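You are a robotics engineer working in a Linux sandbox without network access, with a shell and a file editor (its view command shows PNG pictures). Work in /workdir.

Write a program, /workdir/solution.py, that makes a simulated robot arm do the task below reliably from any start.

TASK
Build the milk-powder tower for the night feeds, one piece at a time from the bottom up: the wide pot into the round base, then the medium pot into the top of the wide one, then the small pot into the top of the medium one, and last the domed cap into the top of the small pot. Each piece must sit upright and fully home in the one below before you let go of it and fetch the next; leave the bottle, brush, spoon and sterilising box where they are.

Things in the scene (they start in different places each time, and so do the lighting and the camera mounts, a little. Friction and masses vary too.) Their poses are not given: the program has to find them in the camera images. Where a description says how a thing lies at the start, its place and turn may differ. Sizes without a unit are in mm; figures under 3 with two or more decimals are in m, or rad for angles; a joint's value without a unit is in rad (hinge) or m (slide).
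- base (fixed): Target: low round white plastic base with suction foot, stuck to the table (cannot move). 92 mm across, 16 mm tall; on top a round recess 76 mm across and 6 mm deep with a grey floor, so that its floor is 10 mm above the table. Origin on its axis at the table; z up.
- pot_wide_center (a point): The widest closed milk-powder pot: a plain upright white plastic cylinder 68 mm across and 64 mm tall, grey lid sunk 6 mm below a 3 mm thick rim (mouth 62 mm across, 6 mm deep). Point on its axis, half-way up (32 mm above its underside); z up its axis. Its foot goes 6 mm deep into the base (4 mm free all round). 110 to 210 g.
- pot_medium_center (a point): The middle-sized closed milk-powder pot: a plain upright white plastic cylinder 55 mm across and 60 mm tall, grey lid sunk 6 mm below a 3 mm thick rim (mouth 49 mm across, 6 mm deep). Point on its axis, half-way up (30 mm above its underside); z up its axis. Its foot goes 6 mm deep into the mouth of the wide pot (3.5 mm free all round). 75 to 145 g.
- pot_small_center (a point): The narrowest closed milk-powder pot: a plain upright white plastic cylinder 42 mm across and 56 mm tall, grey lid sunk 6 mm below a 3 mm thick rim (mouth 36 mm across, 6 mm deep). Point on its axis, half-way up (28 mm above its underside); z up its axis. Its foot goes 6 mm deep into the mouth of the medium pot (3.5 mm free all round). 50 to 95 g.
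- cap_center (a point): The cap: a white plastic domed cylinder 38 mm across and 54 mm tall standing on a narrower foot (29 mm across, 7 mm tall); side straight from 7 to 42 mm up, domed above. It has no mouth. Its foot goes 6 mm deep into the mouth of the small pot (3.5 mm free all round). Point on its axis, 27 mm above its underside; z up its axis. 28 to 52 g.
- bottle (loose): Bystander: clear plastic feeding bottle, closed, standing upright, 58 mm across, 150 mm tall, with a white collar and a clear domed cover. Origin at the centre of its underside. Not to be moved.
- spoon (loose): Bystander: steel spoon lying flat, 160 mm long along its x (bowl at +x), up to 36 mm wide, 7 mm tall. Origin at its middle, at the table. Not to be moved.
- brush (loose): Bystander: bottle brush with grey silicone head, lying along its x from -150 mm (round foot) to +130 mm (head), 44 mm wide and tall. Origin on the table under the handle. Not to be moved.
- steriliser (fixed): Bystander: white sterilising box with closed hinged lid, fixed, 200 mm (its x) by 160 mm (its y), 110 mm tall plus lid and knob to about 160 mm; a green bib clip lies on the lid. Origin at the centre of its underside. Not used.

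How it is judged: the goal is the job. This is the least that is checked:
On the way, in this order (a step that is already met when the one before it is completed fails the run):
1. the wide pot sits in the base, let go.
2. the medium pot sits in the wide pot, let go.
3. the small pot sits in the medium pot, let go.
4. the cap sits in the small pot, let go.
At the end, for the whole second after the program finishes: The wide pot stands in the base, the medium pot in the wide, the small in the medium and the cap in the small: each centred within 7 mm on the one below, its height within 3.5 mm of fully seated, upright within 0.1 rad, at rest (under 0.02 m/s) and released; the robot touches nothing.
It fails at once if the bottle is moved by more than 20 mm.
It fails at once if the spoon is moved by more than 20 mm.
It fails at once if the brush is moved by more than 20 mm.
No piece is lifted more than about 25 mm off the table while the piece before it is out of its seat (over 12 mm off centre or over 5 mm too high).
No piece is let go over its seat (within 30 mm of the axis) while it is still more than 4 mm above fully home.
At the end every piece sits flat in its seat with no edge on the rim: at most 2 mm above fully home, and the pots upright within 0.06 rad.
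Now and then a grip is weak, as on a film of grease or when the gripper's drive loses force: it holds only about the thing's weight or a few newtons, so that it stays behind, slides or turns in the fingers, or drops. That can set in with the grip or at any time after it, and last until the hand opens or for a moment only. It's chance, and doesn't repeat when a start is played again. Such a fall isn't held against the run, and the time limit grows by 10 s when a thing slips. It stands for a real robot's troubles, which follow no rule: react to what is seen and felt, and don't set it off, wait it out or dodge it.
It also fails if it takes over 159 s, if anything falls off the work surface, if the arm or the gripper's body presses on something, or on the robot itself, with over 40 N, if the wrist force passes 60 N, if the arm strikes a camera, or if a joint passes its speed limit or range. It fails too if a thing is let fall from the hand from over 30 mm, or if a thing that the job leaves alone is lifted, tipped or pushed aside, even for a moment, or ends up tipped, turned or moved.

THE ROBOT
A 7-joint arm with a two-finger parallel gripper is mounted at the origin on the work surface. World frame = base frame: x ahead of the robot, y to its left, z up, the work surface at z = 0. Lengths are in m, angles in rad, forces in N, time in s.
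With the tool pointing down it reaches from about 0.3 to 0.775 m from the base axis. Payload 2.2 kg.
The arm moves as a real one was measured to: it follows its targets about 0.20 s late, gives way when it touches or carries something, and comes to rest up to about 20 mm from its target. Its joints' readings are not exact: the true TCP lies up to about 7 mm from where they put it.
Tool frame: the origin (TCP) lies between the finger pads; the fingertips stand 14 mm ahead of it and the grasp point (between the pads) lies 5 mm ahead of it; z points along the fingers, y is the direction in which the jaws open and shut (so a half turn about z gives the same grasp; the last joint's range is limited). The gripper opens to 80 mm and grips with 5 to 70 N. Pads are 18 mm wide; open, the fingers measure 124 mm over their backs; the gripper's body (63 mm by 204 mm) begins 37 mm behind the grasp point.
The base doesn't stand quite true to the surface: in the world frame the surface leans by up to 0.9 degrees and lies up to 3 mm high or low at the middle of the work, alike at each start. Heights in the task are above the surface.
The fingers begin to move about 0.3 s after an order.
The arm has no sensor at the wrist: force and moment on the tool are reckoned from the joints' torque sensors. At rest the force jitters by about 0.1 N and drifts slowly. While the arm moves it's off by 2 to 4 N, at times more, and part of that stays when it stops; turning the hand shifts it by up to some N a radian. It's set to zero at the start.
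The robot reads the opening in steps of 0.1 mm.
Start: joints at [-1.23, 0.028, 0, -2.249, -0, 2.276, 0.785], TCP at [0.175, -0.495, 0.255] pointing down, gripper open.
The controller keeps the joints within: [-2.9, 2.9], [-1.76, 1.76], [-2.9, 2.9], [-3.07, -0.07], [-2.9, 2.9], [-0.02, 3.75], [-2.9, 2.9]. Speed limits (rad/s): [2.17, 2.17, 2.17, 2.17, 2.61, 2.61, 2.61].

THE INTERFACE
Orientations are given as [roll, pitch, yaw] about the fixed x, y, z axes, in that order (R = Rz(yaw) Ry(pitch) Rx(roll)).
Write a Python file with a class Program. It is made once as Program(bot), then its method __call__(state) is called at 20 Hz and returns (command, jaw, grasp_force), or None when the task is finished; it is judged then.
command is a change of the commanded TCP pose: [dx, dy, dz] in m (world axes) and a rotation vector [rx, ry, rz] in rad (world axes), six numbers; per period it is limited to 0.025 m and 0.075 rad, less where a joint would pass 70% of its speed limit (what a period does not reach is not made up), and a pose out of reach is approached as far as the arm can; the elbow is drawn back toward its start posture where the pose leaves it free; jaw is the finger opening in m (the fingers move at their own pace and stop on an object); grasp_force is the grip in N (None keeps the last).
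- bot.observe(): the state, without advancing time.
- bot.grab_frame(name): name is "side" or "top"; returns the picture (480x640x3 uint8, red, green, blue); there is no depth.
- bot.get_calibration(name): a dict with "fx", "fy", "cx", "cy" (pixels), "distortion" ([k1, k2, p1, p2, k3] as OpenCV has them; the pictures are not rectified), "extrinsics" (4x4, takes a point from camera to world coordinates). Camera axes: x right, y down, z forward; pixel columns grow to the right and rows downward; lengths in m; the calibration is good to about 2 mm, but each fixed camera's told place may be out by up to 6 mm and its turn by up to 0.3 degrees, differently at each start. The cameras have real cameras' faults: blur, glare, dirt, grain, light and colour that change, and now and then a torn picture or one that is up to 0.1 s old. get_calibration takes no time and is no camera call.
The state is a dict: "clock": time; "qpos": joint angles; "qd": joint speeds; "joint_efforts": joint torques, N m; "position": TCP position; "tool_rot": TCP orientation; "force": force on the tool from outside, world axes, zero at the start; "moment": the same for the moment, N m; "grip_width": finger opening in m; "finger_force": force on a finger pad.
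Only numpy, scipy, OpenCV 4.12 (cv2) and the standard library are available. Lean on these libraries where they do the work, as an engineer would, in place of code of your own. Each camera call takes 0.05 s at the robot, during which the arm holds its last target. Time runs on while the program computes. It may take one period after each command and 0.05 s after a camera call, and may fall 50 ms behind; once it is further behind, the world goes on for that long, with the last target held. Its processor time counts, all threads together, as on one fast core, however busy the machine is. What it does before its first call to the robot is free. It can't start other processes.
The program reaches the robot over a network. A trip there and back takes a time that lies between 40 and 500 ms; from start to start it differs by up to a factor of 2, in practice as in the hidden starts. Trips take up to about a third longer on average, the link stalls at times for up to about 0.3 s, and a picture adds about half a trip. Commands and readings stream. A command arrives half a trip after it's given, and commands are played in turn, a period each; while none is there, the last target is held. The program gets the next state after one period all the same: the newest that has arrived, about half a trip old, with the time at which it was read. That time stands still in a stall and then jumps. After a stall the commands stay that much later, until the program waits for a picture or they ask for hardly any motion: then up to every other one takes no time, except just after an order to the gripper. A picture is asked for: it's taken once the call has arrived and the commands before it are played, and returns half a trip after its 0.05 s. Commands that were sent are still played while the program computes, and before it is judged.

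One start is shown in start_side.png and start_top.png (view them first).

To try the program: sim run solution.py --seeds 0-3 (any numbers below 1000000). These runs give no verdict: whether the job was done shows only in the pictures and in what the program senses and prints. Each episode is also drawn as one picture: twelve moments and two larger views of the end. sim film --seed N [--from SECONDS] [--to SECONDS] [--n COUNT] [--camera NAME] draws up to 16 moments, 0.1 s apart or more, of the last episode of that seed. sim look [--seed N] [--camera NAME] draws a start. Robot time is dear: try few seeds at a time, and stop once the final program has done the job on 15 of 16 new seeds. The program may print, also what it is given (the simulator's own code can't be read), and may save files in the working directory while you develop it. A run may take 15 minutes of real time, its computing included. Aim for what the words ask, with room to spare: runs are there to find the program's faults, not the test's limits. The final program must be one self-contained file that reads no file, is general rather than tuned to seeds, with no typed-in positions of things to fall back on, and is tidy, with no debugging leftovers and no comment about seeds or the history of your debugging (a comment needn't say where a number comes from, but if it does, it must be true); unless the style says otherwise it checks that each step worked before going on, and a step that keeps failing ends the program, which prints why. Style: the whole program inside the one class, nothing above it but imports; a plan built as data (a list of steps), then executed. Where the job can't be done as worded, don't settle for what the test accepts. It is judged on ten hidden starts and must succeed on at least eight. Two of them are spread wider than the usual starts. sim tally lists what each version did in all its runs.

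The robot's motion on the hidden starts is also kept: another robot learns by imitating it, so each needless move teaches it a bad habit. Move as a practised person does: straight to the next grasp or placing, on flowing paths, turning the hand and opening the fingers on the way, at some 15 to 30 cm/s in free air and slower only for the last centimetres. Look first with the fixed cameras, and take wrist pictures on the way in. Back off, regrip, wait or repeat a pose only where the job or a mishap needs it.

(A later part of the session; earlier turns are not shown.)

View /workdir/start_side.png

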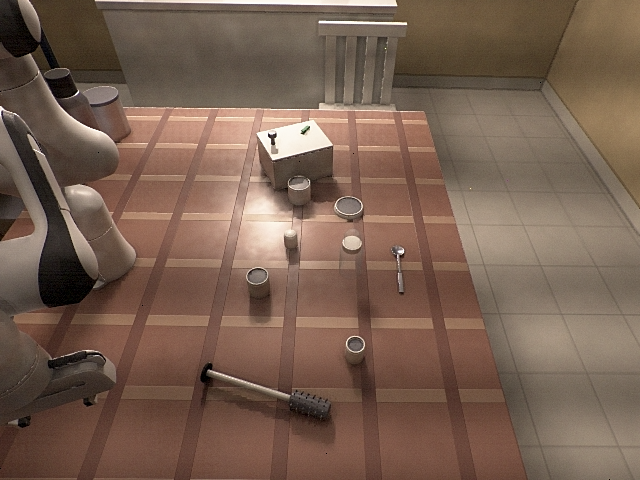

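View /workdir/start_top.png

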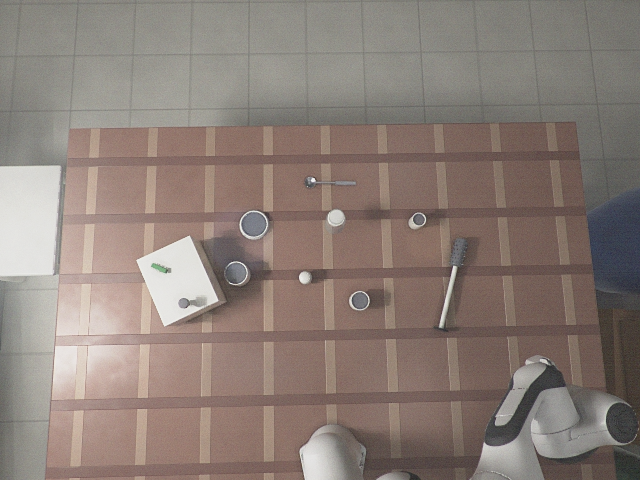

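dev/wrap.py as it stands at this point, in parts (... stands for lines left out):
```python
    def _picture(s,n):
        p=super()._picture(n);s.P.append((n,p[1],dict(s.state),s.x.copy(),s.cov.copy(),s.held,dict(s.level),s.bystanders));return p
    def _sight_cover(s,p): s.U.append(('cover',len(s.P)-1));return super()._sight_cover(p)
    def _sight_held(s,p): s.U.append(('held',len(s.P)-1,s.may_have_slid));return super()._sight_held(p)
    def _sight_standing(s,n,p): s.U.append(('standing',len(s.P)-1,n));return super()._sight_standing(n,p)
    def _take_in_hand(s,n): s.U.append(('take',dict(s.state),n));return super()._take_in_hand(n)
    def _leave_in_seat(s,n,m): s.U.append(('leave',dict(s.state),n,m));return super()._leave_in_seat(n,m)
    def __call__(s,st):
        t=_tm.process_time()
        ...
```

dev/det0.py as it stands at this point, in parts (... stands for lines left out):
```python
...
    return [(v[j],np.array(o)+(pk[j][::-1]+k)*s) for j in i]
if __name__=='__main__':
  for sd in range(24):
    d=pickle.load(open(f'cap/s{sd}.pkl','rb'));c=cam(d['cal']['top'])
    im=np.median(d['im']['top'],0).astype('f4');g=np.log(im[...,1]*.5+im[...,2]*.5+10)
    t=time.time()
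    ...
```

```bash
cd /workdir; cp solution.py dev/v2.py; cat > solution.py <<'E'
import cv2
import numpy as np
from scipy import ndimage
from scipy.spatial import ConvexHull
from scipy.spatial.transform import Rotation


class Program:
    """Builds the milk-powder tower.

    Things are found in the two fixed cameras by fitting their known outlines. One Kalman filter holds
    their places, the place of the piece in the hand, and the errors of cameras, joints and surface.
    A piece is let go only when the height at which it lands shows that it is home.

    A hand pose is the vector [x, y, z, lean about x, lean about y, yaw]. Steps are generators that
    yield one command a period.
    """

    class Mishap(Exception):
        """A step did not work; the message says why."""

    class WeakGrip(Mishap):
        """The piece is still in the hand, but the fingers have lost their force."""

    DT = 0.05
    TRIES = 5

    # profile: (radius, height) up the outside; rim: (radius, height) of the middle of the rim;
    # grip: height of the TCP over the underside; weight: the middle of its range, in N.
    SHAPES = {
        "base": dict(profile=[(.046, 0), (.046, .008), (.042, .016)], rim=(.040, .016)),
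        "wide": dict(profile=[(.034, 0), (.034, .064)], rim=(.0325, .064), grip=.047, weight=1.6),
        "medium": dict(profile=[(.0275, 0), (.0275, .060)], rim=(.026, .060), grip=.044, weight=1.1),
        "small": dict(profile=[(.021, 0), (.021, .056)], rim=(.0195, .056), grip=.041, weight=.7),
        "cap": dict(profile=[(.0145, 0), (.019, .007), (.019, .042), (.0165, .048), (.011, .052), (.001, .054)],
                    rim=None, grip=.036, weight=.4),
    }
    SEAT_OF = {"wide": "base", "medium": "wide", "small": "medium", "cap": "small"}
    SEAT_DEPTH, SEAT_PLAY = 0.006, 0.004
    CIRCLE = np.array([[np.cos(a), np.sin(a), 0] for a in np.arange(48) * np.pi / 24])
    UP = np.array([0, 0, 1., 0, 0, 0])

    # The arm: (a, d, sine of the twist) for each link, the TCP's distance from joint 6, the start.
    LINKS = [(0, .333, 0), (0, 0, -1), (0, .316, 1), (.0825, 0, 1), (-.0825, .384, -1), (0, 0, 1), (.088, 0, 1)]
    TOOL_LENGTH = 0.2056
    JOINT_RANGE = np.array([[-2.9, -1.76, -2.9, -3.07, -2.9, -.02, -2.9], [2.9, 1.76, 2.9, -.07, 2.9, 3.75, 2.9]])
    START_JOINTS = np.array([-1.23, .028, 0, -2.249, 0, 2.276, .785])
    START = np.array([.175, -.495, .255, 0, 0, -1.23])
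    OPEN, GRIP_FORCE = 0.080, 35.0

    # How the arm gives way and sticks. FRICTION is kept below the real one so that it never drives a joint.
    JOINT_STIFFNESS = np.diag([40, 52, 50, 19, 50, 70, 10.])
    TOOL_STIFFNESS = np.diag([400, 400, 400, 3, 3, 3.])
    FRICTION = np.array([.2, .95, .2, .65, .25, 1.3, .06])
    TORQUE_BIAS = np.array([0, .35, 0, -.18, 0, .15, 0])
    SAG = 3.4
    MOST_OFFSET = np.array([.008, .008, .006, .04, .04, .05])

    # Calibration of the cell, refined by the filter in each run: the joints' zero errors, and the
    # surface's height at MIDDLE and its slopes along x and y.
    JOINT_OFFSETS = np.array([4.2, -.7, 2.4, -3.9, 7.4, -7.9, 0]) / 1000
    SURFACE, MIDDLE = np.array([-.0004, .0095, .0008]), np.array([.55, 0])
    # The dark round cover on top of the wrist, from the TCP in tool axes with joint 7 at a quarter of pi.
    COVER, COVER_RADIUS = np.array([-.0011, .0022, -.2825]), 0.032
    # The part of a held piece that the side camera sees is fitted this much too high.
    HELD_BIAS = np.array([0, 0, .0012])

    # Layout of the filter's state.
    CAMERA = {"top": slice(0, 6), "side": slice(6, 12)}
    JOINTS, HELD, PLANE = slice(12, 19), slice(19, 22), slice(22, 25)
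    PLACE = {name: slice(25 + 2 * i, 27 + 2 * i) for i, name in enumerate(SHAPES)}
    SIZE = 35

    def __init__(self, bot):
        self.bot = bot
        self.plan = [(self._survey, None)]
        self.plan += [(step, piece) for piece in self.SEAT_OF for step in (self._pick, self._place)]
        self.plan += [(self._withdraw, "cap")]

        self.cameras = {name: self._camera(bot.get_calibration(name)) for name in self.CAMERA}
        self.x = np.zeros(self.SIZE)
        self.x[self.PLANE], self.x[self.JOINTS] = self.SURFACE, self.JOINT_OFFSETS
        self.cov = np.diag(np.r_[([.0027] * 3 + [.0022] * 3) * 2, [.002] * 7, [.01] * 3,
                                 [.0015, .002, .002], [.01] * 10] ** 2)
        self.level = {}  # for each thing that has been found, the height of its underside over the surface
        self.seated = []
        self.bystanders = np.zeros((0, 4))
        self.held, self.may_have_slid, self.bound_for = None, False, None
        self.jaw = self.OPEN
        self.state = self.goal = None
        self.routine = self._execute()

    def __call__(self, state):
        self.fresh = self.state is None or state["clock"] > self.state["clock"]
        self.state = state
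        if self.goal is None:
            self._start_servo()
        return next(self.routine, None)

    # ------------------------------------------------------------------ the steps

    def _execute(self):
        """Run the plan. After a mishap, put things right and go on with the pieces that are not seated."""
        steps, failures = list(self.plan), {}
        while steps:
            step, piece = steps.pop(0)
            try:
                yield from step(piece)
            except self.Mishap as mishap:
                failures[piece] = failures.get(piece, 0) + 1
                if failures[piece] >= self.TRIES:
                    print(f"Stopped after {self.TRIES} failures of one step: {mishap}.")
                    return
                print(f"At {self.state['clock']:.1f} s: {mishap}.")
                self.bound_for = None
                if piece is None:
                    steps = list(self.plan)
                else:
                    steps = [(self._regrip if isinstance(mishap, self.WeakGrip) else self._recover, piece)]
            if not steps and step != self._withdraw:
                steps = [entry for entry in self.plan[1:-1] if entry[1] not in self.seated] + self.plan[-1:]
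        print("The tower stands.")

    def _survey(self, _):
        top, side = self._picture("top"), self._picture("side")
        self.level = {}
        self._find_bystanders(top)
        for name in self.SHAPES:
            if not self._find_upright(name, top, side):
                raise self.Mishap(f"the {name} is not to be seen")
        self._find_spoon(top)
        yield from ()

    def _pick(self, piece):
        seat, grip = self.SEAT_OF[piece], self.SHAPES[piece]["grip"]
        self.jaw = self._opening(piece)
        if np.linalg.norm(self.goal[:3] - self._standing(piece)[0] - [0, 0, grip]) > .008:
            yield from self._approach(piece)
        self.jaw = 0.0
        yield self._servo(self.goal)
        top, side = self._picture("top"), self._picture("side")
        self._sight_cover(top)
        if seat in self.seated:
            self._check_seated(seat, top, side)
        yield from self._close(piece)
        self._take_in_hand(piece)

    def _approach(self, piece):
        """Bring the open fingers down round a standing piece."""
        grip = self.SHAPES[piece]["grip"]
        next_yaw = self._choose_yaw(self._home(self.SEAT_OF[piece])[0], piece, [self.goal[5]], in_view=True)
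        yaw = self._choose_yaw(self._standing(piece)[0], piece, [self.goal[5], next_yaw], in_view=False)

        def pose(height):
            return self._upright(self._standing(piece)[0], height, yaw)

        if self.jaw - 2 * self._radius(piece) < .02:
            # Little room between the fingers: see where the hand really is before going down.
            above = self._height(piece) + .034
            yield from self._travel(pose(above))
            yield from self._settle(.004)
            self._sight_cover(self._picture("top"))
            yield from self._follow([pose(above - .007), pose(grip)], [.025, .07])
        else:
            yield from self._travel(pose(grip))
        yield from self._settle(.002)

    def _place(self, piece):
        seat = self.SEAT_OF[piece]
        yaw = self._choose_yaw(self._home(seat)[0], piece, [self.goal[5]], in_view=True)

        def pose(height):
            return self._carrying(self._home(seat)[0] + [*aside, 0], height, yaw)

        # Should it land on the rim, look again; after that, feel for the seat to each side.
        highest = -np.inf
        for attempt, aside in enumerate(np.array([(0, 0), (0, 0), (0, 1), (0, -1), (0, 0), (1, 0), (-1, 0), (0, 0)]) * .0045):
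            if attempt == 0:
                self.bound_for = pose(0)
                yield from self._travel(pose(.026))
                self.bound_for = None
            else:
                yield from self._follow([self.goal + .010 * self.UP, pose(.026 if attempt == 1 else .016)], [.05, .05])
            yield from self._settle(.004)
            if attempt < 2:
                self._sight_cover(self._picture("top"))
                side = self._picture("side")
                self._sight_standing(seat, side)
                self._sight_held(side)
            yield from self._lower(pose, .0014)
            gap = (self._in_hand()[0] - self._home(seat)[0])[2]
            self.note("touch", piece, (self._in_hand()[0] - self._home(seat)[0]) * 1e3)
            if gap < -.003 or (self.may_have_slid and gap > .003):
                # It has moved in the fingers, so only the camera can tell how high it stands.
                self._loosen_held(gap)
                self._sight_held(self._picture("side"), may_slide=False)
                gap = (self._in_hand()[0] - self._home(seat)[0])[2] - .001
                self.note("regap", gap)
            if gap < .003 or (attempt > 1 and self.state["position"][2] < highest - .0045):
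                self._leave_in_seat(piece)
                yield from self._open(piece)
                return
            highest = max(highest, self.state["position"][2])
        raise self.Mishap(f"the {piece} does not go home")

    def _withdraw(self, piece):
        if self.goal[2] < self._standing(piece)[0][2] + .06:
            yield from self._follow([self.goal + .08 * self.UP], [.15])
            yield from self._settle(.01)
        self._check_seated(piece, self._picture("side"))

    def _check_seated(self, piece, *pictures):
        seen = [self._sight_standing(piece, picture) for picture in pictures]
        if (False in seen and True not in seen) or self._off_centre(piece) > self.SEAT_PLAY + .003:
            raise self.Mishap(f"the {piece} is out of its seat")

    def _off_centre(self, piece):
        return np.linalg.norm((self._standing(piece)[0] - self._home(self.SEAT_OF[piece])[0])[:2])

    # ------------------------------------------------------------------ the fingers

    def _close(self, piece):
        """Close the fingers on the piece, taking hold anew if the grip is felt to be weak."""
        width = 2 * self._radius(piece)
        for _ in range(self.TRIES):
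            self.jaw, closed = 0.0, 0
            for _ in range(50):
                yield self._servo(self.goal, learn=closed == 0)
                closed += self.fresh and self.state["grip_width"] < width + .003
                if closed >= 3 and (closed >= 6 or self._grip_is_firm()):
                    break
            if abs(self.state["grip_width"] - width) > .004:
                raise self.Mishap(f"the fingers did not close on the {piece}")
            if self._grip_is_firm():
                self.held, self.may_have_slid, self.weak_for = piece, False, 0
                return
            self.note("regrip")
            yield from self._open(piece)
        raise self.Mishap(f"the grip on the {piece} stays weak")

    def _open(self, piece):
        self.held, self.jaw = None, self._opening(piece)
        for _ in range(40):
            yield self._servo(self.goal, learn=False)
            if self.state["grip_width"] > 2 * self._radius(piece) + .004:
                return
        raise self.Mishap("the fingers do not open")

    def _grip_is_firm(self):
        return self.state["finger_force"] > .6 * self.GRIP_FORCE

    def _feel(self):
        """Notice a knock, a lost piece or a weak grip."""
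        jolt = self.state["force"] - self.usual_force
        self.usual_force += .04 * jolt
        if self.fresh:
            self.pressed_for = self.pressed_for + 1 if np.linalg.norm(jolt) > 11 else 0
        if self.pressed_for > 2:
            self.goal, self.pressed_for = self._pose(), -20
            self.usual_force = self.state["force"] - jolt / 2
            raise self.Mishap("the hand ran into something")
        if not self.held:
            return
        if self.state["grip_width"] < 2 * self._radius(self.held) - .005:
            piece, self.held = self.held, None
            raise self.Mishap(f"the {piece} slipped out of the fingers")
        self.weak_for = 0 if self._grip_is_firm() else self.weak_for + self.fresh
        self.may_have_slid |= self.weak_for > 0
        if self.weak_for: self.note("weak", self.state["finger_force"])
        if self.weak_for > 2 and self.bound_for is not None and np.linalg.norm((self.goal - self.bound_for)[:2]) > .03:
            raise self.WeakGrip(f"the grip on the {self.held} has gone weak")

    # ------------------------------------------------------------------ putting things right

    def _regrip(self, piece):
        """Stand the held piece on the nearest free spot and open the fingers."""
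        yaw, discs = self.goal[5], self._obstacles()
        spots = self._spots(self.goal[:2])
        poses = np.array([self._carrying(spot, 0, yaw) for spot in spots])
        room = self._room(poses, discs)
        spot = spots[np.argmin(np.linalg.norm(poses[:, :2] - self.goal[:2], axis=1) + 50 * (.014 - room).clip(0))]

        def pose(height):
            return self._carrying(spot, height, yaw)

        if np.linalg.norm((pose(0) - self.goal)[:2]) > .005:
            yield from self._travel(pose(.02))
        elif self.goal[2] > pose(.02)[2]:
            yield from self._follow([pose(.02)], [.18])
        yield from self._lower(pose)
        self._leave_at(piece, 0.0, .002)
        yield from self._open(piece)
        yield from self._follow([self._upright(self._standing(piece)[0], self.SHAPES[piece]["grip"], yaw)], [.05])
        yield from self._settle(.002)

    def _recover(self, piece):
        """Find out where everything is, and stand up what has fallen over."""
        if self.held:
            yield from self._rise(.03)
            if abs(self.goal[3:5]).max() < .1:
                yield from self._regrip(self.held)
            else:
                yield from self._lower(lambda height: self.release + height * self.UP)
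                yield from self._open(self.held)
        self.jaw = self.OPEN
        yield from self._rise(.07)
        yield from self._settle(.01)
        if piece not in self.seated and self.level.get(piece) == 0 and self._left_behind(piece):
            return
        for _ in range(2 * self.TRIES):
            yield from self._transfer(self.START, descend=False)
            yield from self._settle(.02)
            top, side = self._picture("top"), self._picture("side")
            lost = self._take_stock(top, side)
            if not lost:
                return
            yield from self._stand_up(lost[0], *self._find_lying(lost[0], top, side))
            if len(lost) == 1 and self.level.get(lost[0]) == 0 and self._left_behind(lost[0]):
                return
        raise self.Mishap("a fallen piece cannot be stood up")

    def _left_behind(self, piece):
        """Whether the side camera shows the piece upright close to where it last stood."""
        self._forget(self.PLACE[piece], self.x[self.PLACE[piece]], [.006, .006])
        return self._sight_standing(piece, self._picture("side"), least=.6)

    def _take_stock(self, top, side):
        """With the arm out of the way, find every piece anew; returns those that are not upright."""
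        was_seated, self.seated, lost = self.seated, [], []
        self.level = {"base": 0.0}
        for piece, seat in self.SEAT_OF.items():
            if (seat == "base" or seat in self.seated) and self._on_seat(piece, was_seated, top, side):
                continue
            if not self._find_upright(piece, top, side):
                lost.append(piece)
        return lost

    def _on_seat(self, piece, was_seated, top, side):
        """Whether the piece stands on its seat; it counts as seated only if it is also centred there."""
        seat = self.SEAT_OF[piece]
        self.level[piece] = self.level[seat] + self._height(seat) - self.SEAT_DEPTH
        self._forget(self.PLACE[piece], self.x[self.PLACE[seat]], [.004, .004])
        covered = any(self.SEAT_OF[other] == piece for other in was_seated)
        if not (self._sight_standing(piece, side, least=.5 if covered else .56)
                and (covered or self._sight_standing(piece, top, least=.5))):
            del self.level[piece]
            return False
        if self._off_centre(piece) < self.SEAT_PLAY + .0015:
            self.seated.append(piece)
        else:
            self.level[piece] += self.SEAT_DEPTH / 2
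        return True

    def _stand_up(self, piece, centre, heading, top_known):
        """Take a lying piece with the hand leaning over its top, and set it down leaning the other way.

        Where that cannot be done, or the top is not known, first lay it end-on to the side camera in a free place.
        """
        room, grasp = self._lying_grasp(piece, centre, heading, [np.pi / 4])
        upright = top_known and room > .006
        if not upright:
            room, grasp = self._lying_grasp(piece, centre, heading, np.radians([0, 20, -20, 40, -40]))
            if room < 0:
                raise self.Mishap(f"the fallen {piece} is out of reach")
        in_hand = self._rotation(grasp).inv().apply(centre - grasp[:3])
        self.release = self._choose_release(piece, grasp, in_hand, upright)
        self.note("standup", piece, centre, heading, top_known, upright, room, grasp, self.release)
        self.jaw = self._opening(piece)
        yield from self._transfer(grasp)
        yield from self._settle(.002)
        yield from self._close(piece)
        yield from self._transfer(self.release + .02 * self.UP)
        yield from self._lower(lambda height: self.release + height * self.UP)
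        position, rotation = self._hand()
        self._forget(self.PLACE[piece], (position + rotation.apply(in_hand))[:2], [.004, .004])
        yield from self._open(piece)
        yield from self._rise(.09)
        if upright:
            self.level[piece] = 0.0
            yield from self._settle(.01)

    def _lying_grasp(self, piece, centre, heading, leans):
        """Room round the hand and pose of the best grasp across a lying piece, leaning toward heading."""
        along, best = np.array([np.cos(heading), np.sin(heading), 0]), (-1, -1, None)
        for lean in leans:
            inset = np.sign(lean) * max(self._radius(piece) - .017, 0)
            for yaw in heading + np.pi * np.arange(-2, 3):
                pose = np.r_[centre + inset * along, lean * np.cross([0, 0, 1], along)[:2], yaw]
                pose[:3] -= self._rotation(pose).apply([0, 0, .008])
                room = self._arm_room(pose, piece)
                merit = min(room, .02) - .002 * abs(yaw - self.goal[5]) - .004 * abs(lean)
                if merit > best[0]:
                    best = merit, room, pose
        return best[1:]

    def _choose_release(self, piece, grasp, in_hand, upright):
        """The nearest pose with room in which the piece, taken at grasp, stands upright or lies along y."""
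        lean = grasp[3:5] @ [-np.sin(grasp[5]), np.cos(grasp[5])] * (-1 if upright else 1)
        yaws = np.arange(-4, 7) * np.pi / 8 if upright else np.array([-1, 1]) * np.pi / 2
        height = self._height(piece) / 2 if upright else self._radius(piece)
        discs, spots = self._obstacles(piece), self._spots(grasp[:2])
        free = (np.linalg.norm(spots[:, None, :2] - discs[:, :2], axis=2) - discs[:, 2]).min(1)
        options = []
        for yaw in yaws:
            pose = np.r_[0, 0, height, -lean * np.sin(yaw), lean * np.cos(yaw), yaw]
            pose[:3] -= self._rotation(pose).apply(in_hand)
            options += [(np.linalg.norm(spot[:2] - grasp[:2]) + .1 * abs(yaw - grasp[5]) + 8 * max(.09 - gap, 0),
                         spot, pose + np.r_[spot, 0, 0, 0]) for spot, gap in zip(spots, free) if gap > .05]
        best = (-np.inf, None)
        for _, spot, pose in sorted(options, key=lambda option: option[0])[:120]:
            room = self._arm_room(pose, piece)
            for heading in () if upright else (np.pi / 2, -np.pi / 2):
                if room > best[0]:
                    room = min(room, self._lying_grasp(piece, spot + [0, 0, height], heading, [np.pi / 4])[0])
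            if room > best[0]:
                best = room, pose
            if room > .018:
                break
        if best[0] < -.02 or (upright and best[0] < 0):
            raise self.Mishap(f"there is no room to stand the {piece} up")
        return best[1]

    def _spots(self, first):
        """Points of the surface in easy reach, after the given one."""
        grid = np.mgrid[.38:.69:.03, -.3:.31:.03].reshape(2, -1).T
        places = np.vstack([first, grid[np.linalg.norm(grid, axis=1) < .7]])
        return np.column_stack([places, self._surface(places)])

    # ------------------------------------------------------------------ shapes and poses

    def _radius(self, name):
        return max(radius for radius, _ in self.SHAPES[name]["profile"])

    def _height(self, name):
        return self.SHAPES[name]["profile"][-1][1]

    def _opening(self, name):
        return min(2 * self._radius(name) + .026, self.OPEN)

    def _solid(self, name, point, rotation):
        """Points on the outside of a thing whose underside is centred on point."""
        return point + rotation.apply(np.vstack([self.CIRCLE * r + [0, 0, z] for r, z in self.SHAPES[name]["profile"]]))

    def _surface(self, places):
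        return self.x[self.PLANE][0] + (places - self.MIDDLE) @ self.x[self.PLANE][1:]

    def _lean(self):
        """Rotation vector that takes the vertical to the normal of the surface."""
        _, along_x, along_y = self.x[self.PLANE]
        return np.array([along_y, -along_x, 0])

    def _upright(self, point, height, yaw):
        """Hand pose square to the surface, height above point."""
        lean = self._lean()
        return np.r_[point + Rotation.from_rotvec(lean).apply([0, 0, height]), lean[:2], yaw]

    def _carrying(self, point, height, yaw):
        """Hand pose that has the underside of the held piece height above point."""
        pose = self._upright(point, height, yaw)
        pose[:3] -= self._rotation(pose).apply(self.x[self.HELD])
        return pose

    @staticmethod
    def _rotation(pose):
        return Rotation.from_rotvec([pose[3], pose[4], 0]) * Rotation.from_euler("xz", [np.pi, pose[5]])

    def _kinematics(self, joints):
        """The links' frames, the TCP and its Jacobian."""
        frames = [np.eye(4)]
        for (a, d, twist), c, s in zip(self.LINKS, np.cos(joints), np.sin(joints)):
            flat = 1 - abs(twist)
            frames.append(frames[-1] @ [[c, -s, 0, a], [s * flat, c * flat, -twist, -twist * d],
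                                        [s * twist, c * twist, flat, flat * d], [0, 0, 0, 1]])
        frames = np.array(frames[1:])
        origins, axes = frames[:, :3, 3], frames[:, :3, 2]
        tcp = origins[6] + self.TOOL_LENGTH * axes[6]
        return frames, tcp, np.vstack([np.cross(axes, tcp - origins).T, axes.T])

    def _jacobian(self):
        return self._kinematics(self.state["qpos"])[2]

    def _joints_for(self, pose):
        """Joint angles that reach the pose well inside their ranges, or None."""
        bearing, wanted = np.arctan2(pose[1], pose[0]), self._rotation(pose) * Rotation.from_euler("z", np.pi / 4)
        joints = np.array([bearing, .4, 0, -2.1, 0, 2.5, np.pi / 4 + bearing - pose[5]])
        if abs(joints[6]) > self.JOINT_RANGE[1, 6]:
            return None
        for _ in range(12):
            frames, tcp, jacobian = self._kinematics(joints)
            error = np.r_[pose[:3] - tcp, (wanted * Rotation.from_matrix(frames[6, :3, :3].T)).as_rotvec()]
            pull = .3 * (self.START_JOINTS - joints)
            move = pull + np.linalg.lstsq(jacobian, error - jacobian @ pull, rcond=None)[0]
            joints += move / max(1, 2 * np.abs(move).max())
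        inside = np.all(joints > self.JOINT_RANGE[0] + .15) and np.all(joints < self.JOINT_RANGE[1] - .15)
        return joints if inside and joints[3] < -.7 and np.abs(error).max() < .01 else None

    def _arm_balls(self, joints):
        """Balls (x, y, z, radius) that cover the wrist and the forearm."""
        frames, tcp, _ = self._kinematics(joints)
        elbow, wrist, flange = frames[[3, 4, 6], :3, 3]
        bulge = wrist + .075 * frames[4, :3, 1]
        balls = [[*(flange + along * frames[6, :3, 2]), .048] for along in (-.04, .01, .06)]
        balls += [[*wrist, .062], [*(wrist - .03 * frames[4, :3, 1]), .055]]
        balls += [[*(bulge + share * (elbow - bulge)), .06] for share in np.linspace(0, 1, 7)]
        return np.array(balls)

    def _hand(self):
        """Position and rotation of the TCP, corrected for the joints' zero errors."""
        error = self._jacobian() @ self.x[self.JOINTS]
        return (self.state["position"] + error[:3],
                Rotation.from_rotvec(error[3:]) * Rotation.from_euler("xyz", self.state["tool_rot"]))

    def _pose(self):
        position, rotation = self._hand()
        axis = np.cross([0, 0, -1], rotation.apply([0, 0, 1]))
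        lean = axis / np.sinc(np.arcsin(min(np.linalg.norm(axis), 1)) / np.pi)
        ahead = (Rotation.from_rotvec(-lean) * rotation).apply([1, 0, 0])
        yaw = np.arctan2(ahead[1], ahead[0])
        if self.goal is not None:
            yaw += 2 * np.pi * np.round((self.goal[5] - yaw) / (2 * np.pi))
        return np.r_[position, lean[:2], yaw]

    # ------------------------------------------------------------------ the filter
    # A located point is a pair: its estimate, and the derivative of that by the filter's state.

    def _standing(self, name):
        """Centre of the underside of a thing that stands on the table or in the tower."""
        place = self.x[self.PLACE[name]]
        slope = np.zeros((3, self.SIZE))
        slope[:2, self.PLACE[name]] = np.eye(2)
        slope[2, self.PLANE] = np.r_[1, place - self.MIDDLE]
        return np.r_[place, self._surface(place) + self.level[name]], slope

    def _home(self, seat):
        """Centre of the floor of a seat."""
        point, slope = self._standing(seat)
        return self._upright(point, self._height(seat) - self.SEAT_DEPTH, 0)[:3], slope

    def _on_hand(self, local):
        position, rotation = self._hand()
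        arm, jacobian = rotation.apply(local), self._jacobian()
        slope = np.zeros((3, self.SIZE))
        slope[:, self.JOINTS] = jacobian[:3] + np.cross(jacobian[3:].T, arm).T
        return position + arm, slope

    def _in_hand(self):
        """Centre of the underside of the held piece."""
        point, slope = self._on_hand(self.x[self.HELD])
        slope[:, self.HELD] = self._hand()[1].as_matrix()
        return point, slope

    def _forget(self, part, value, sigma):
        self.x[part] = value
        self.cov[part, :] = self.cov[:, part] = 0
        self.cov[part, part] = np.diag(np.square(sigma))

    def _loosen_held(self, rise):
        """Allow for the piece having slid in the fingers, by about this much upward."""
        self.x[self.HELD] += [0, 0, rise]
        self.cov[self.HELD, self.HELD] += np.diag([.0007, 0, .005]) ** 2
        self.may_have_slid = False

    def _update(self, slope, residual, noise):
        before = self._pose()
        gain = self.cov @ slope.T @ np.linalg.inv(slope @ self.cov @ slope.T + noise)
        self.x += gain @ residual
        self.cov -= gain @ slope @ self.cov
        self.cov = (self.cov + self.cov.T) / 2
        # The hand has not moved, only the estimate of where it is.
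        self.goal = self.goal + self._pose() - before

    def _tie(self, first, second, directions, sigma):
        """Tell the filter that two located points coincide along the given directions."""
        directions = np.atleast_2d(directions)
        self._update(directions @ (first[1] - second[1]), directions @ (second[0] - first[0]),
                     np.eye(len(directions)) * sigma ** 2)

    def _take_in_hand(self, piece):
        """The jaws centre the piece between them; across them and in height it stays where it stood."""
        self._forget(self.HELD, [0, 0, self.SHAPES[piece]["grip"]], [.02, .0003, .02])
        self._tie(self._in_hand(), self._standing(piece), [self._hand()[1].apply([1, 0, 0]), [0, 0, 1]], .0005)

    def _leave_at(self, piece, level, sigma):
        self.level[piece] = level
        self._forget(self.PLACE[piece], self._in_hand()[0][:2], [.02, .02])
        self._tie(self._standing(piece), self._in_hand(), np.eye(3)[:2], sigma)

    def _leave_in_seat(self, piece):
        seat = self.SEAT_OF[piece]
        if abs(self._in_hand()[0][2] - self._home(seat)[0][2]) < .002 and not self.may_have_slid:
            self._tie(self._in_hand(), self._home(seat), [0, 0, 1], .0008)
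        self._leave_at(piece, self.level[seat] + self._height(seat) - self.SEAT_DEPTH, .0012)
        self.seated.append(piece)

    # ------------------------------------------------------------------ searching the table

    @staticmethod
    def _camera(calibration):
        c = calibration
        mount = np.array(c["extrinsics"], float)
        view = np.linalg.inv(mount)[:3]
        return dict(matrix=np.array([[c["fx"], 0, c["cx"]], [0, c["fy"], c["cy"]], [0, 0, 1.]]),
                    distortion=np.array(c["distortion"], float), view=view, eye=mount[:3, 3],
                    turn=cv2.Rodrigues(view[:, :3])[0], shift=view[:, 3].copy())

    def _picture(self, name):
        image = self.bot.grab_frame(name)
        self.state = self.bot.observe()
        return name, image

    def _project(self, name, points):
        camera, error = self.cameras[name], self.x[self.CAMERA[name]]
        points = np.atleast_2d(points)
        points = points + error[:3] + np.cross(error[3:], points - camera["eye"])
        return cv2.projectPoints(points, camera["turn"], camera["shift"], camera["matrix"], camera["distortion"])[0][:, 0]

    def _plan_view(self, picture, height, cell):
        """Log colours of the level plane at this height, and the (x, y) of each of its cells."""
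        name, image = picture
        camera, corner = self.cameras[name], np.array([.2, -.62])
        columns, rows = int(.74 / cell), int(1.28 / cell)
        to_camera = camera["view"] @ [[cell, 0, corner[0]], [0, cell, corner[1]], [0, 0, height], [0, 0, 1]]
        maps = cv2.initUndistortRectifyMap(camera["matrix"], camera["distortion"], np.linalg.inv(to_camera),
                                           np.eye(3), (columns, rows), cv2.CV_32FC1)
        view = cv2.remap(image, *maps, cv2.INTER_LINEAR, borderMode=cv2.BORDER_REPLICATE)
        places = corner + cell * np.dstack(np.meshgrid(np.arange(columns), np.arange(rows)))
        return cv2.log(view.astype(np.float32) + 10), places

    def _peaks(self, score, places, count, margin):
        """Rows and columns of the highest peaks that lie at least margin outside all known things."""
        peaks = np.argwhere(score == cv2.dilate(score, np.ones((9, 9))))
        peaks = peaks[np.argsort(-score[tuple(peaks.T)])[:150]]
        discs = self._obstacles()
        gaps = np.linalg.norm(places[tuple(peaks.T)][:, None] - discs[:, :2], axis=2) - discs[:, 2]
        return [tuple(peak) for peak in peaks[gaps.min(1, initial=1) > margin][:count]]

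    def _round_things(self, picture, radius, mouth, height, count):
        """Best places for a white disc or ring at this height."""
        cell = .002
        view, places = self._plan_view(picture, height, cell)
        half = int((radius + .007) / cell)
        distance = np.hypot(*np.mgrid[-half:half + 1, -half:half + 1]) * cell
        template = np.clip((radius - distance) / .003 + .5, 0, 1).astype(np.float32)
        if mouth:
            template -= .8 * np.clip((mouth - distance) / .003 + .5, 0, 1)
        blue = view[..., 1] + view[..., 2]
        match = cv2.matchTemplate(blue, template, cv2.TM_CCOEFF_NORMED).clip(0)
        score = match ** 3 * cv2.matchTemplate(blue, template, cv2.TM_CCOEFF)
        places = places[half:, half:]
        return [places[peak] for peak in self._peaks(score, places, count, .01)]

    def _long_things(self, picture, length, width, height, count, cell=.005, border=.016):
        """Best centres and headings for a pale rectangle at this height."""
        view, places = self._plan_view(picture, height, cell)
        pale = 2 * view[..., 2] - 1.5 * view[..., 0]
        half = int((np.hypot(length, width) / 2 + border) / cell)
        y, x = np.mgrid[-half:half + 1, -half:half + 1] * cell
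        headings, scores = np.radians(np.arange(0, 180, 6)), []
        for c, s in zip(np.cos(headings), np.sin(headings)):
            outside = np.maximum(np.abs(c * x + s * y) - length / 2, np.abs(c * y - s * x) - width / 2)
            inner, outer = (outside <= 0) & (outside > -border), (outside > 0) & (outside < border)
            scores.append(cv2.filter2D(pale, -1, inner / inner.sum() - outer / outer.sum()))
        scores = np.array(scores)
        return [(places[peak], headings[np.argmax(scores[:, peak[0], peak[1]])])
                for peak in self._peaks(scores.max(0), places, count, .01)]

    def _add_bystander(self, centre, heading, along, across, radius, top):
        """Cover a bystander with upright discs (x, y, radius, top) at these offsets in its own axes."""
        axes = np.array([[np.cos(heading), np.sin(heading)], [-np.sin(heading), np.cos(heading)]])
        discs = [[*(centre + [a, b] @ axes), radius, top] for a in along for b in across]
        self.bystanders = np.vstack([self.bystanders, discs])

    def _find_bystanders(self, top):
        """The bottle (by its collar), the sterilising box and the brush."""
        self.bystanders = np.zeros((0, 4))
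        self._add_bystander(self._round_things(top, .024, 0, .118, 1)[0], 0, [0], [0], .032, .152)
        self._add_bystander(*self._long_things(top, .2, .16, .12, 1)[0],
                            np.linspace(-.085, .085, 8), np.linspace(-.065, .065, 6), .022, .16)
        self._add_bystander(*self._long_things(top, .28, .022, .022, 1)[0], np.linspace(-.14, .14, 15), [0], .024, .045)

    def _find_spoon(self, top):
        self._add_bystander(*self._long_things(top, .16, .012, .004, 1, border=.01)[0],
                            np.linspace(-.075, .075, 7), [0], .02, .008)

    def _find_upright(self, name, top, side):
        """Search the whole table for a thing that stands upright."""
        rim = self.SHAPES[name]["rim"]
        disc = (rim[0] + .0015, rim[0] - .0015, rim[1]) if rim else (self._radius(name), 0, .042)
        before = self.x.copy(), self.cov.copy(), self.goal
        for place in self._round_things(top, *disc, 4):
            self.level[name] = 0.0
            self._forget(self.PLACE[name], place, [.006, .006])
            if self._sight_standing(name, top, least=.54) and (self._sight_standing(name, side) is not False or rim):
                return True
            del self.level[name]
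            self.x, self.cov, self.goal = before[0].copy(), before[1].copy(), before[2]
        return False

    def _find_lying(self, name, top, side):
        """Centre of a piece that lies on its side, the heading of its top, and whether that is surely the top."""
        radius, height = self._radius(name), self._height(name)

        def fit(picture, centre, heading, spread):
            rotation = Rotation.from_euler("yz", [np.pi / 2, heading])
            edges = self._edges(picture[0], name, centre - rotation.apply([0, 0, height / 2]), rotation, False)
            shift, support = self._match(picture[1], edges, spread ** 2 * np.eye(2))
            return support, centre + np.r_[np.linalg.solve(self._pixel_slope(picture[0], centre)[:, :2], shift), 0], heading

        fits = []
        for place, heading in self._long_things(top, height, 2 * radius, radius, 3, cell=.003, border=.009):
            centre = np.r_[place, self._surface(place) + radius]
            for quarter in range(4):
                support, at, turned = max((fit(top, centre, heading + quarter * np.pi / 2 + turn, 1.2)
                                           for turn in np.linspace(-.18, .18, 7)), key=lambda result: result[0])
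                fits.append((support + fit(side, at, turned, .4)[0], at, turned))
        support, centre, heading = max(fits, key=lambda result: result[0], default=(0, None, 0))
        self.note("lying", name, support, centre, heading, np.array([f[0] for f in fits]) * 100)
        if support < 1.05:
            raise self.Mishap(f"the {name} is not to be seen")
        if not self.SHAPES[name]["rim"]:
            other_way = max(s for s, _, h in fits if np.cos(h - heading) < .5)
            return centre, heading, support > other_way + .04

        # The end that faces the side camera is the top if its middle is darker than its edge.
        axis = np.array([np.cos(heading), np.sin(heading), 0])
        to_eye = self.cameras["side"]["eye"] - centre
        facing = axis @ to_eye / np.linalg.norm(to_eye)
        if facing < 0:
            axis, heading = -axis, heading + np.pi
        ring = Rotation.from_euler("yz", [np.pi / 2, heading]).apply(self.CIRCLE)
        middle, edge = (np.median(cv2.remap(side[1], self._project("side", centre + axis * height / 2 + ring * r)
                                            .astype(np.float32)[None], None, cv2.INTER_LINEAR).mean(2))
                        for r in (.45 * radius, radius - .002))
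        self.note("end", facing, middle / edge)
        return centre, heading + np.pi * (middle > .85 * edge), abs(facing) > .3

    # ------------------------------------------------------------------ fitting outlines

    @staticmethod
    def _contour(pixels):
        """Points a pixel apart round the convex hull of the pixels, and the outward normals."""
        hull = cv2.convexHull(pixels.astype(np.float32))[:, 0].astype(float)
        hull = np.vstack([hull, hull[:1]])
        run = np.r_[0, np.cumsum(np.linalg.norm(np.diff(hull, axis=0), axis=1))]
        even = np.linspace(0, run[-1], int(run[-1]), endpoint=False)
        points = np.column_stack([np.interp(even, run, column) for column in hull.T])
        normals = (np.roll(points, -1, 0) - np.roll(points, 1, 0))[:, ::-1] * [1, -1]
        return points, normals / np.linalg.norm(normals, axis=1, keepdims=True)

    def _edges(self, camera, name, point, rotation, with_rim=True):
        """Expected edges of a thing: pixels, normals and kinds (0 outline, 1 bright rim)."""
        points, normals = self._contour(self._project(camera, self._solid(name, point, rotation)))
        if not (with_rim and self.SHAPES[name]["rim"]):
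            return points, normals, np.zeros(len(points), int)
        radius, height = self.SHAPES[name]["rim"]
        ring, across = self._contour(self._project(camera, point + rotation.apply(self.CIRCLE * radius + [0, 0, height])))
        apart = np.linalg.norm(points[:, None] - ring, axis=2).min(1) > 2
        return (np.vstack([points[apart], ring]), np.vstack([normals[apart], across]),
                np.repeat([0, 1], [apart.sum(), len(ring)]))

    def _unhidden(self, camera, edges, name, point):
        """The edges of the named thing, which is at point, that neither the arm nor a nearer thing covers."""
        position, rotation = self._hand()
        eye = self.cameras[camera]["eye"]
        cube = np.array(np.meshgrid([-1, 1], [-1, 1], [-1, 1])).reshape(3, -1).T
        finger = self.state["grip_width"] / 2 + .009
        hand = [position + rotation.apply(centre + cube * size) for centre, size in (
            ([0, 0, -.09], [.022, .102, .056]), ([0, finger, -.009], [.009, .008, .023]),
            ([0, -finger, -.009], [.009, .008, .023]))]
        others = [self._solid(other, self._standing(other)[0], Rotation.identity())
                  for other in self.level if other not in (name, self.held)]
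        others.append(np.vstack([np.r_[self.bystanders[0, :2], z] + self.CIRCLE * .026 for z in (.105, .122)]))
        if self.held not in (None, name):
            others.append(self._solid(self.held, self._in_hand()[0], rotation * Rotation.from_euler("x", np.pi)))
        solids = [solid for solid in others + hand if np.linalg.norm(solid.mean(0) - eye) < np.linalg.norm(point - eye)]
        visible = np.ones(len(edges[0]), bool)
        for solid in solids + (hand if name == self.held else []):
            sides = ConvexHull(self._project(camera, solid)).equations
            visible &= (edges[0] @ sides[:, :2].T + sides[:, 2]).max(1) > .7
        balls = self._arm_balls(self.state["qpos"])
        depths = np.linalg.norm(balls[:, :3] - eye, axis=1)
        sizes = (balls[:, 3] + .008) / depths * self.cameras[camera]["matrix"][0, 0] * (depths < np.linalg.norm(point - eye))
        visible &= np.all(np.linalg.norm(edges[0][:, None] - self._project(camera, balls[:, :3]), axis=2) > sizes, axis=1)
        return tuple(part[visible] for part in edges)

    @staticmethod
    def _match(image, edges, spread):
        """Shift (pixels) that best lays the edges on the image, and the mean support there (0 to 1).

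        spread is the covariance of the shift. Edges of kind 2 are dark on the inside.
        """
        points, normals, kinds = edges
        step, reach = .25, min(3.5 * np.sqrt(np.linalg.eigvalsh(spread)[-1]) + 1, 10)
        middle = int((reach * 1.42 + 2) / step)
        along = points[:, None] + normals[:, None] * step * np.arange(-middle, middle + 1)[:, None]
        colour = np.log(cv2.remap(image, along.astype(np.float32), None, cv2.INTER_CUBIC).astype(np.float32) + 15)
        light, red = colour @ [.3, .5, .2], colour[..., 0] - colour[..., 2]
        rise, redder, bend = (ndimage.gaussian_filter1d(values, 2., axis=1, order=order)
                              for values, order in ((light, 1), (red, 1), (light, 2)))
        support = np.choose(kinds[:, None], [4 * np.hypot(rise, 2 * redder), -11 * bend, 4 * rise]).clip(0)
        support = ndimage.uniform_filter1d(support, 3, axis=0)
        support /= support.max(1, keepdims=True) + .08
        steps = np.arange(-int(reach / step), int(reach / step) + 1) * step
        shifts = np.array(np.meshgrid(steps, steps)).reshape(2, -1).T
        doubt = np.sum(shifts @ np.linalg.inv(spread + .1 * np.eye(2)) * shifts, axis=1)
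        shifts, doubt = shifts[doubt < 16], doubt[doubt < 16]
        columns = (shifts @ normals.T / step + middle).astype(np.float32)
        rows = np.tile(np.arange(len(points), dtype=np.float32), (len(shifts), 1))
        score = cv2.remap(support.astype(np.float32), columns, rows, cv2.INTER_LINEAR).mean(1)
        best = np.argmax(score - .008 * doubt)
        weight = (score - .9 * score[best]).clip(0) * (np.linalg.norm(shifts - shifts[best], axis=1) < 1)
        weight[best] += 1e-9
        return weight @ shifts / weight.sum(), score[best]

    def _pixel_slope(self, camera, point):
        """Derivative of a point's pixel by its place."""
        pixels = self._project(camera, point + np.vstack([np.zeros(3), np.eye(3) * .001]))
        return (pixels[1:] - pixels[0]).T / .001

    def _sight(self, picture, located, edges, sigma, least, label):
        """Measure a located point by the edges round it and update the filter.

        Returns True if it is seen, False if it is in view but not there, and None if it is hidden.
        """
        camera, image = picture
        if len(edges[0]) < 16:
            self.note("hidden", label, camera)
            return None
        point, slope = located[0], located[1].copy()
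        slope[:, self.CAMERA[camera]] = np.hstack([np.eye(3), np.cross(np.eye(3), point - self.cameras[camera]["eye"]).T])
        slope = self._pixel_slope(camera, point) @ slope
        noise = sigma ** 2 * np.eye(2) + .5 * np.linalg.inv(edges[1].T @ edges[1] + .01 * np.eye(2))
        spread = slope @ self.cov @ slope.T + noise
        shift, support = self._match(image, edges, spread)
        self.note("sight", label, camera, shift, np.sqrt(np.diag(spread)), support, edges, image)
        if support < least:
            return False if len(edges[0]) > 35 else None
        self._update(slope, shift, noise)
        return True

    def _sight_standing(self, name, picture, least=.47):
        point, slope = self._standing(name)
        middle = point + [0, 0, .7 * self._height(name)]
        edges = self._edges(picture[0], name, point, Rotation.from_rotvec(self._lean()))
        return self._sight(picture, (middle, slope), self._unhidden(picture[0], edges, name, middle), .15, least, name)

    def _held_edges(self, camera):
        point = self._in_hand()[0] + self.HELD_BIAS
        edges = self._edges(camera, self.held, point, self._hand()[1] * Rotation.from_euler("x", np.pi))
        return self._unhidden(camera, edges, self.held, point + [0, 0, self._height(self.held) / 2])

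    def _sight_held(self, picture, may_slide=True):
        """Measure the held piece, first looking whether it has slid down in the fingers."""
        camera, image = picture
        edges = self._held_edges(camera)
        if may_slide and len(edges[0]) >= 16:
            down = -self._pixel_slope(camera, self._in_hand()[0])[:, 2]
            slides = np.arange(0, .022, .0015)
            support = np.array([self._match(image, (edges[0] + slide * down, *edges[1:]), .04 * np.eye(2))[1]
                                for slide in slides]) - 4 * slides
            self.note("slides", (support * 100).astype(int))
            if self.may_have_slid or support[3:].max() > support[:2].max() + .05:
                self.note("slid", slides[np.argmax(support)])
                self._forget_height(slides[np.argmax(support)])
                edges = self._held_edges(camera)
        return self._sight(picture, self._in_hand(), edges, .25, .42, "held")

    def _forget_height(self, slide):
        self._loosen_held(slide)

    def _sight_cover(self, top):
        """Measure the hand's place by the dark round cover on top of the wrist."""
        rotation, joint_7 = self._hand()[1], Rotation.from_euler("z", np.pi / 4 - self.state["qpos"][6])
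        located = self._on_hand(joint_7.apply(self.COVER))
        points, normals = self._contour(self._project("top", located[0] + rotation.apply(self.CIRCLE * self.COVER_RADIUS)))
        # Its dome hides the edge on the side away from the base.
        away = self._pixel_slope("top", located[0]) @ (rotation * joint_7).apply([1, 0, 0])
        near = normals @ away < .6 * np.linalg.norm(away)
        return self._sight(top, located, (points[near], normals[near], np.full(near.sum(), 2)), .3, .47, "cover")

    # ------------------------------------------------------------------ finding a way

    def _obstacles(self, leave_out=None):
        """Upright discs (x, y, radius, top) for all that is known to stand on the table."""
        things = [[*self.x[self.PLACE[name]], self._radius(name), level + self._height(name)]
                  for name, level in self.level.items() if name not in (leave_out, self.held)]
        return np.vstack([self.bystanders, *things])

    def _side_gaps(self, poses, discs):
        """For each part of the upright hand: its level distance to each disc, and its lowest point over the TCP."""
        offset = discs[:, :2] - poses[:, None, :2]
        cos, sin = np.cos(poses[:, 5:]), np.sin(poses[:, 5:])
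        across = np.abs(offset[..., 0] * cos + offset[..., 1] * sin)
        along = np.abs(offset[..., 0] * sin - offset[..., 1] * cos)
        parts = [(np.hypot((across - thick).clip(0), (along - long).clip(0)) - discs[:, 2], low)
                 for thick, long, low in ((.0315, .102, .032), (.012, .062, -.014))]
        parts.append((np.hypot(across, along) - .048 - discs[:, 2], .10))
        if self.held:
            parts.append((np.hypot(across, along) - self._radius(self.held) - discs[:, 2], -self.x[self.HELD][2]))
        return parts

    def _room(self, poses, discs):
        """Least distance between the upright hand and the discs, for each pose."""
        return np.min([np.maximum(gap, 2 * (poses[:, 2:3] + low - discs[:, 3])).min(1)
                       for gap, low in self._side_gaps(poses, discs)], axis=0)

    def _arm_room(self, pose, piece):
        """Least distance between the arm at any pose and all but the piece; -1 if the pose is out of reach."""
        joints = self._joints_for(pose)
        if joints is None:
            return -1
        finger = self._opening(piece) / 2 + .010
        hand = np.array([[0, y, z, .033] for y in np.linspace(-.072, .072, 5) for z in (-.062, -.11)]
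                        + [[0, y, z, .013] for y in (-finger, finger) for z in (.002, -.02)])
        hand[:, :3] = pose[:3] + self._rotation(pose).apply(hand[:, :3])
        balls, discs = np.vstack([hand, self._arm_balls(joints)]), self._obstacles(piece)
        discs = np.vstack([discs, [0, 0, .12, .2]])  # the robot's own foot
        aside = np.linalg.norm(balls[:, None, :2] - discs[:, :2], axis=2) - discs[:, 2]
        return np.min(np.hypot(aside.clip(0), (balls[:, 2:3] - discs[:, 3]).clip(0)) - balls[:, 3:])

    def _choose_yaw(self, point, piece, near, in_view):
        """Yaw for the hand round the piece at point: with room, close to the yaws in near, open to the side camera."""
        yaws = np.arctan2(point[1], point[0]) + np.arange(-1.85, 3.3, .04)
        poses = np.column_stack([np.tile(np.r_[point + [0, 0, self.SHAPES[piece]["grip"]], 0, 0], (len(yaws), 1)), yaws])
        discs = self._obstacles(piece)
        room = self._room(poses, discs[np.linalg.norm(discs[:, :2] - point[:2], axis=1) > .02])
        cost = ((.028 - room).clip(0) / .008) ** 2 + sum(.3 * np.abs(yaws - yaw) for yaw in near)
        if in_view:
            sight = point - self.cameras["side"]["eye"]
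            cost += 3 * np.sin(yaws - np.arctan2(sight[1], sight[0])) ** 2
        self.note("yaw", piece, yaws[np.argmin(cost)], room[np.argmin(cost)])
        return yaws[np.argmin(cost)]

    def _travel(self, target):
        """Go straight to the target, arching just enough to clear what stands on the way."""
        if np.abs(self.goal[3:5]).max() > .1:
            yield from self._transfer(target)
            return
        share = np.linspace(0, 1, 41)
        poses = self.goal + share[:, None] * (target - self.goal)
        discs = self._obstacles()
        for gap, low in self._side_gaps(poses, discs):
            # What the hand stands close to at either end need only be cleared if the way leads closer still.
            margin = np.minimum(gap[0], gap[-1]).clip(.016, .034) - .004
            margin[np.minimum(gap[0], gap[-1]) < .008] = .03
            poses[:, 2] = np.maximum(poses[:, 2], np.where(gap < margin, discs[:, 3] - low + .035, 0).max(1))
        if self.held:
            poses[:, 2] = np.maximum(poses[:, 2], self.x[self.HELD][2] + .03)
        arch = ConvexHull(np.vstack([np.column_stack([share, poses[:, 2]]), [[0, -1], [1, -1]]])).vertices
        points = list(poses[np.sort(arch[arch < len(share)])])
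        speeds = [.15] + [.27] * (len(points) - 1)
        if points[-1][2] > target[2] + .05:
            points.append(target + .05 * self.UP)
            speeds.append(.18)
        yield from self._follow(points + [target], speeds + [.09])

    def _transfer(self, target, descend=True):
        """Go to the target over everything near, for a hand that leans on the way."""
        discs, line = self._obstacles(), np.linspace(self.goal[:2], target[:2], 12)
        near = np.linalg.norm(discs[:, None, :2] - line, axis=2).min(1) < .24
        height = max(discs[near, 3].max(initial=.06) + .075, target[2])
        start, end = self.goal.copy(), target.copy()
        start[2], end[2] = max(height, start[2]), height
        down = [target + min(.05, height - target[2]) * self.UP, target] if descend else []
        yield from self._follow([start, end, *down], [.2, .27, .18, .06][:2 + len(down)])

    def _rise(self, distance):
        yield from self._follow([self.goal + distance * self.UP], [.15])

    # ------------------------------------------------------------------ moving

    def _start_servo(self):
        self.goal, self.sent = self._pose(), self.START.copy()
        aim = self.goal - self._jacobian() @ self.x[self.JOINTS]
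        self.offset, self.miss, self.ahead, self.push = np.zeros(6), np.zeros(6), self.sent - aim, np.zeros(7)
        self.now = self.state["clock"]
        self.times, self.aims = [self.now - 1], [aim]
        self.usual_force, self.pressed_for, self.weak_for = np.zeros(3), 0, 0

    def _servo(self, goal, learn=True):
        """The command that takes the hand to goal.

        The arm is a spring between its target and its joints' friction. The target is set ahead by what
        that friction and the load take up, and by the offset that is seen to remain.
        """
        self.goal = goal
        self.now = max(self.now, self.state["clock"]) + self.DT
        jacobian, pose = self._jacobian(), self._pose()
        misread = jacobian @ self.x[self.JOINTS]
        if learn and self.fresh:
            lagged = self.state["clock"] - np.array([.17, .24, .31, .44])
            past = np.array([np.interp(lagged, self.times, column) for column in np.transpose(self.aims)])
            speed = np.abs(past[:, 0] - past[:, -1]) / .27
            haste = np.linalg.norm(speed[:3]) / .05
            calm = 1 / (1 + (speed / ([.015] * 3 + [.05] * 3)) ** 2 + haste ** 2)
            self.miss = (calm * (pose - misread - past.mean(1) - self.offset)).clip(-self.MOST_OFFSET, self.MOST_OFFSET)
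            self.offset += .12 * self.miss - .02 * min(haste, 3) * self.offset
            self.offset = self.offset.clip(-self.MOST_OFFSET, self.MOST_OFFSET)
        if learn:
            wanted = np.linalg.pinv(jacobian) @ (goal - pose - .1 * jacobian @ self.state["qd"])
            self.push += .5 * (np.tanh(wanted / .002) - self.push)
        load = self.SAG + (self.SHAPES[self.held]["weight"] if self.held else 0)
        torque = self.FRICTION * self.push - self.TORQUE_BIAS + load * jacobian[2]
        stiffness = self.JOINT_STIFFNESS + jacobian.T @ self.TOOL_STIFFNESS @ jacobian
        self.ahead += .7 * (jacobian @ np.linalg.solve(stiffness, torque) - self.ahead)
        aim = goal - misread - self.offset - .4 * self.miss
        self.times, self.aims = self.times[-40:] + [self.now], self.aims[-40:] + [aim]
        step = aim + self.ahead - self.sent
        step /= max(1, np.linalg.norm(step[:3]) / .018, np.linalg.norm(step[3:]) / .065)
        turn = self._rotation(self.sent + step) * self._rotation(self.sent).inv()
        self.sent = self.sent + step
        return np.r_[step[:3], turn.as_rotvec()], self.jaw, self.GRIP_FORCE

    def _follow(self, points, speeds):
        """Move through the poses at the given speeds, rounding the corners."""
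        points = np.array([self.goal, *points])
        legs = np.diff(points, axis=0)
        spans = np.max([np.linalg.norm(legs[:, :3], axis=1) / speeds, np.linalg.norm(legs[:, 3:5], axis=1) / .6,
                        np.linalg.norm(legs[:, 3:], axis=1) / 1.1], axis=0)
        times = np.r_[0, np.cumsum(spans)]
        window = np.hanning(int(np.clip(times[-1] / self.DT, 5, 11)) | 1)
        margin = len(window) // 2
        ticks = np.arange(2 - margin, np.ceil(times[-1] / self.DT) + margin) * self.DT
        path = np.column_stack([np.interp(ticks, times, column) for column in points.T])
        for pose in ndimage.convolve1d(path, window / window.sum(), axis=0, mode="nearest"):
            yield self._servo(pose)
            self._feel()

    def _settle(self, tolerance):
        """Stay until the hand has caught up with its goal and all but stands still."""
        for _ in range(30):
            last = self.state["position"]
            yield self._servo(self.goal)
            self._feel()
            error = self._pose() - self.goal
            if (self.fresh and np.linalg.norm(error[:2]) < tolerance and abs(error[2]) < 2 * tolerance
                    and np.linalg.norm(self.state["position"] - last) < .0005):
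                return

    def _lower(self, pose, tolerance=np.inf):
        """Lower the held piece along pose(height) until it lands, passing the rim only within tolerance of that line."""
        height, lowest = self.goal[2] - pose(0)[2], -.006
        for tick in range(120):
            aside = np.linalg.norm((self._pose() - pose(height))[:2])
            if not (.005 < height < .013 and aside > tolerance and tick < 40):
                height = max(height - .035 * self.DT, lowest)
            yield self._servo(self.goal + (pose(height) - self.goal) * [.4, .4, .6, .4, .4, .4])
            self._feel()
            if height == lowest:
                break
        heights = []
        while len(heights) < 5 or (np.ptp(heights[-4:]) > .0004 and len(heights) < 30):
            yield self._servo(pose(height), learn=False)
            self._feel()
            if self.fresh:
                heights.append(self.state["position"][2])
        self.goal = self._pose() - .001 * self.UP

    def note(self, *a):
        pass
E
python3 - <<'E'
w=open('/workdir/dev/wrap.py').read()
import re
w=w.replace("def _sight_held(s,p): s.U.append(('held',len(s.P)-1,s.may_have_slid));return super()._sight_held(p)","def _sight_held(s,p,**k): s.U.append(('held',len(s.P)-1,s.may_have_slid));return super()._sight_held(p,**k)")
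w=w.replace("def _sight_standing(s,n,p): s.U.append(('standing',len(s.P)-1,n));return super()._sight_standing(n,p)","def _sight_standing(s,n,p,**k): s.U.append(('standing',len(s.P)-1,n));return super()._sight_standing(n,p,**k)")
w=w.replace("def _leave_in_seat(s,n,m): s.U.append(('leave',dict(s.state),n,m));return super()._leave_in_seat(n,m)","def _leave_in_seat(s,n): s.U.append(('leave',dict(s.state),n));return super()._leave_in_seat(n)")
open('/workdir/dev/wrap.py','w').write(w)
E
cd dev; cat > off.py <<'E'
import sys,pickle,numpy as np,cv2,time
sys.path.insert(0,'..')
from solution import Program as Pr
np.set_printoptions(precision=2,suppress=True,linewidth=220)
class R(Pr):
    def note(s,*a): s.N.append(a)
def mk(cal,st,ims):
    class Bot:
        def get_calibration(s,n): return cal[n]
        def grab_frame(s,n): return ims[n]
        def observe(s): return st
    p=R(Bot());p.N=[];p.state=st;p._start_servo();return p
def draw(p,im,cam='top'):
    im=im[...,::-1].copy()
    for x,y,r,h in p._obstacles():
        cv2.polylines(im,[p._project(cam,[x,y,min(h,.12)]+p.CIRCLE*r).round().astype('i4')],True,(0,255,0))
    return im
if __name__=='__main__':
    T=[]
    for sd in range(24):
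        d=pickle.load(open(f'cap/s{sd}.pkl','rb'));ims={n:d['im'][n][1] for n in d['im']};p=mk(d['cal'],d['st'],ims);t=time.process_time()
        try: list(p._survey(None))
        except Pr.Mishap as e: print(e)
        print(sd,'%.2f'%(time.process_time()-t),*['%s:%.2f'%(n[1][:2],n[5]) for n in p.N if n[0]=='sight'])
        T.append(draw(p,ims['top'])[130:390,100:510])
    for k in (0,1): cv2.imwrite('z%d.png'%k,np.vstack([np.hstack(T[i:i+4]) for i in range(12*k,12*k+12,4)]))
    cv2.imwrite('z.png',np.vstack([np.hstack(T[i:i+4]) for i in range(0,24,4)]))
E
OMP_NUM_THREADS=1 python3 off.py
```

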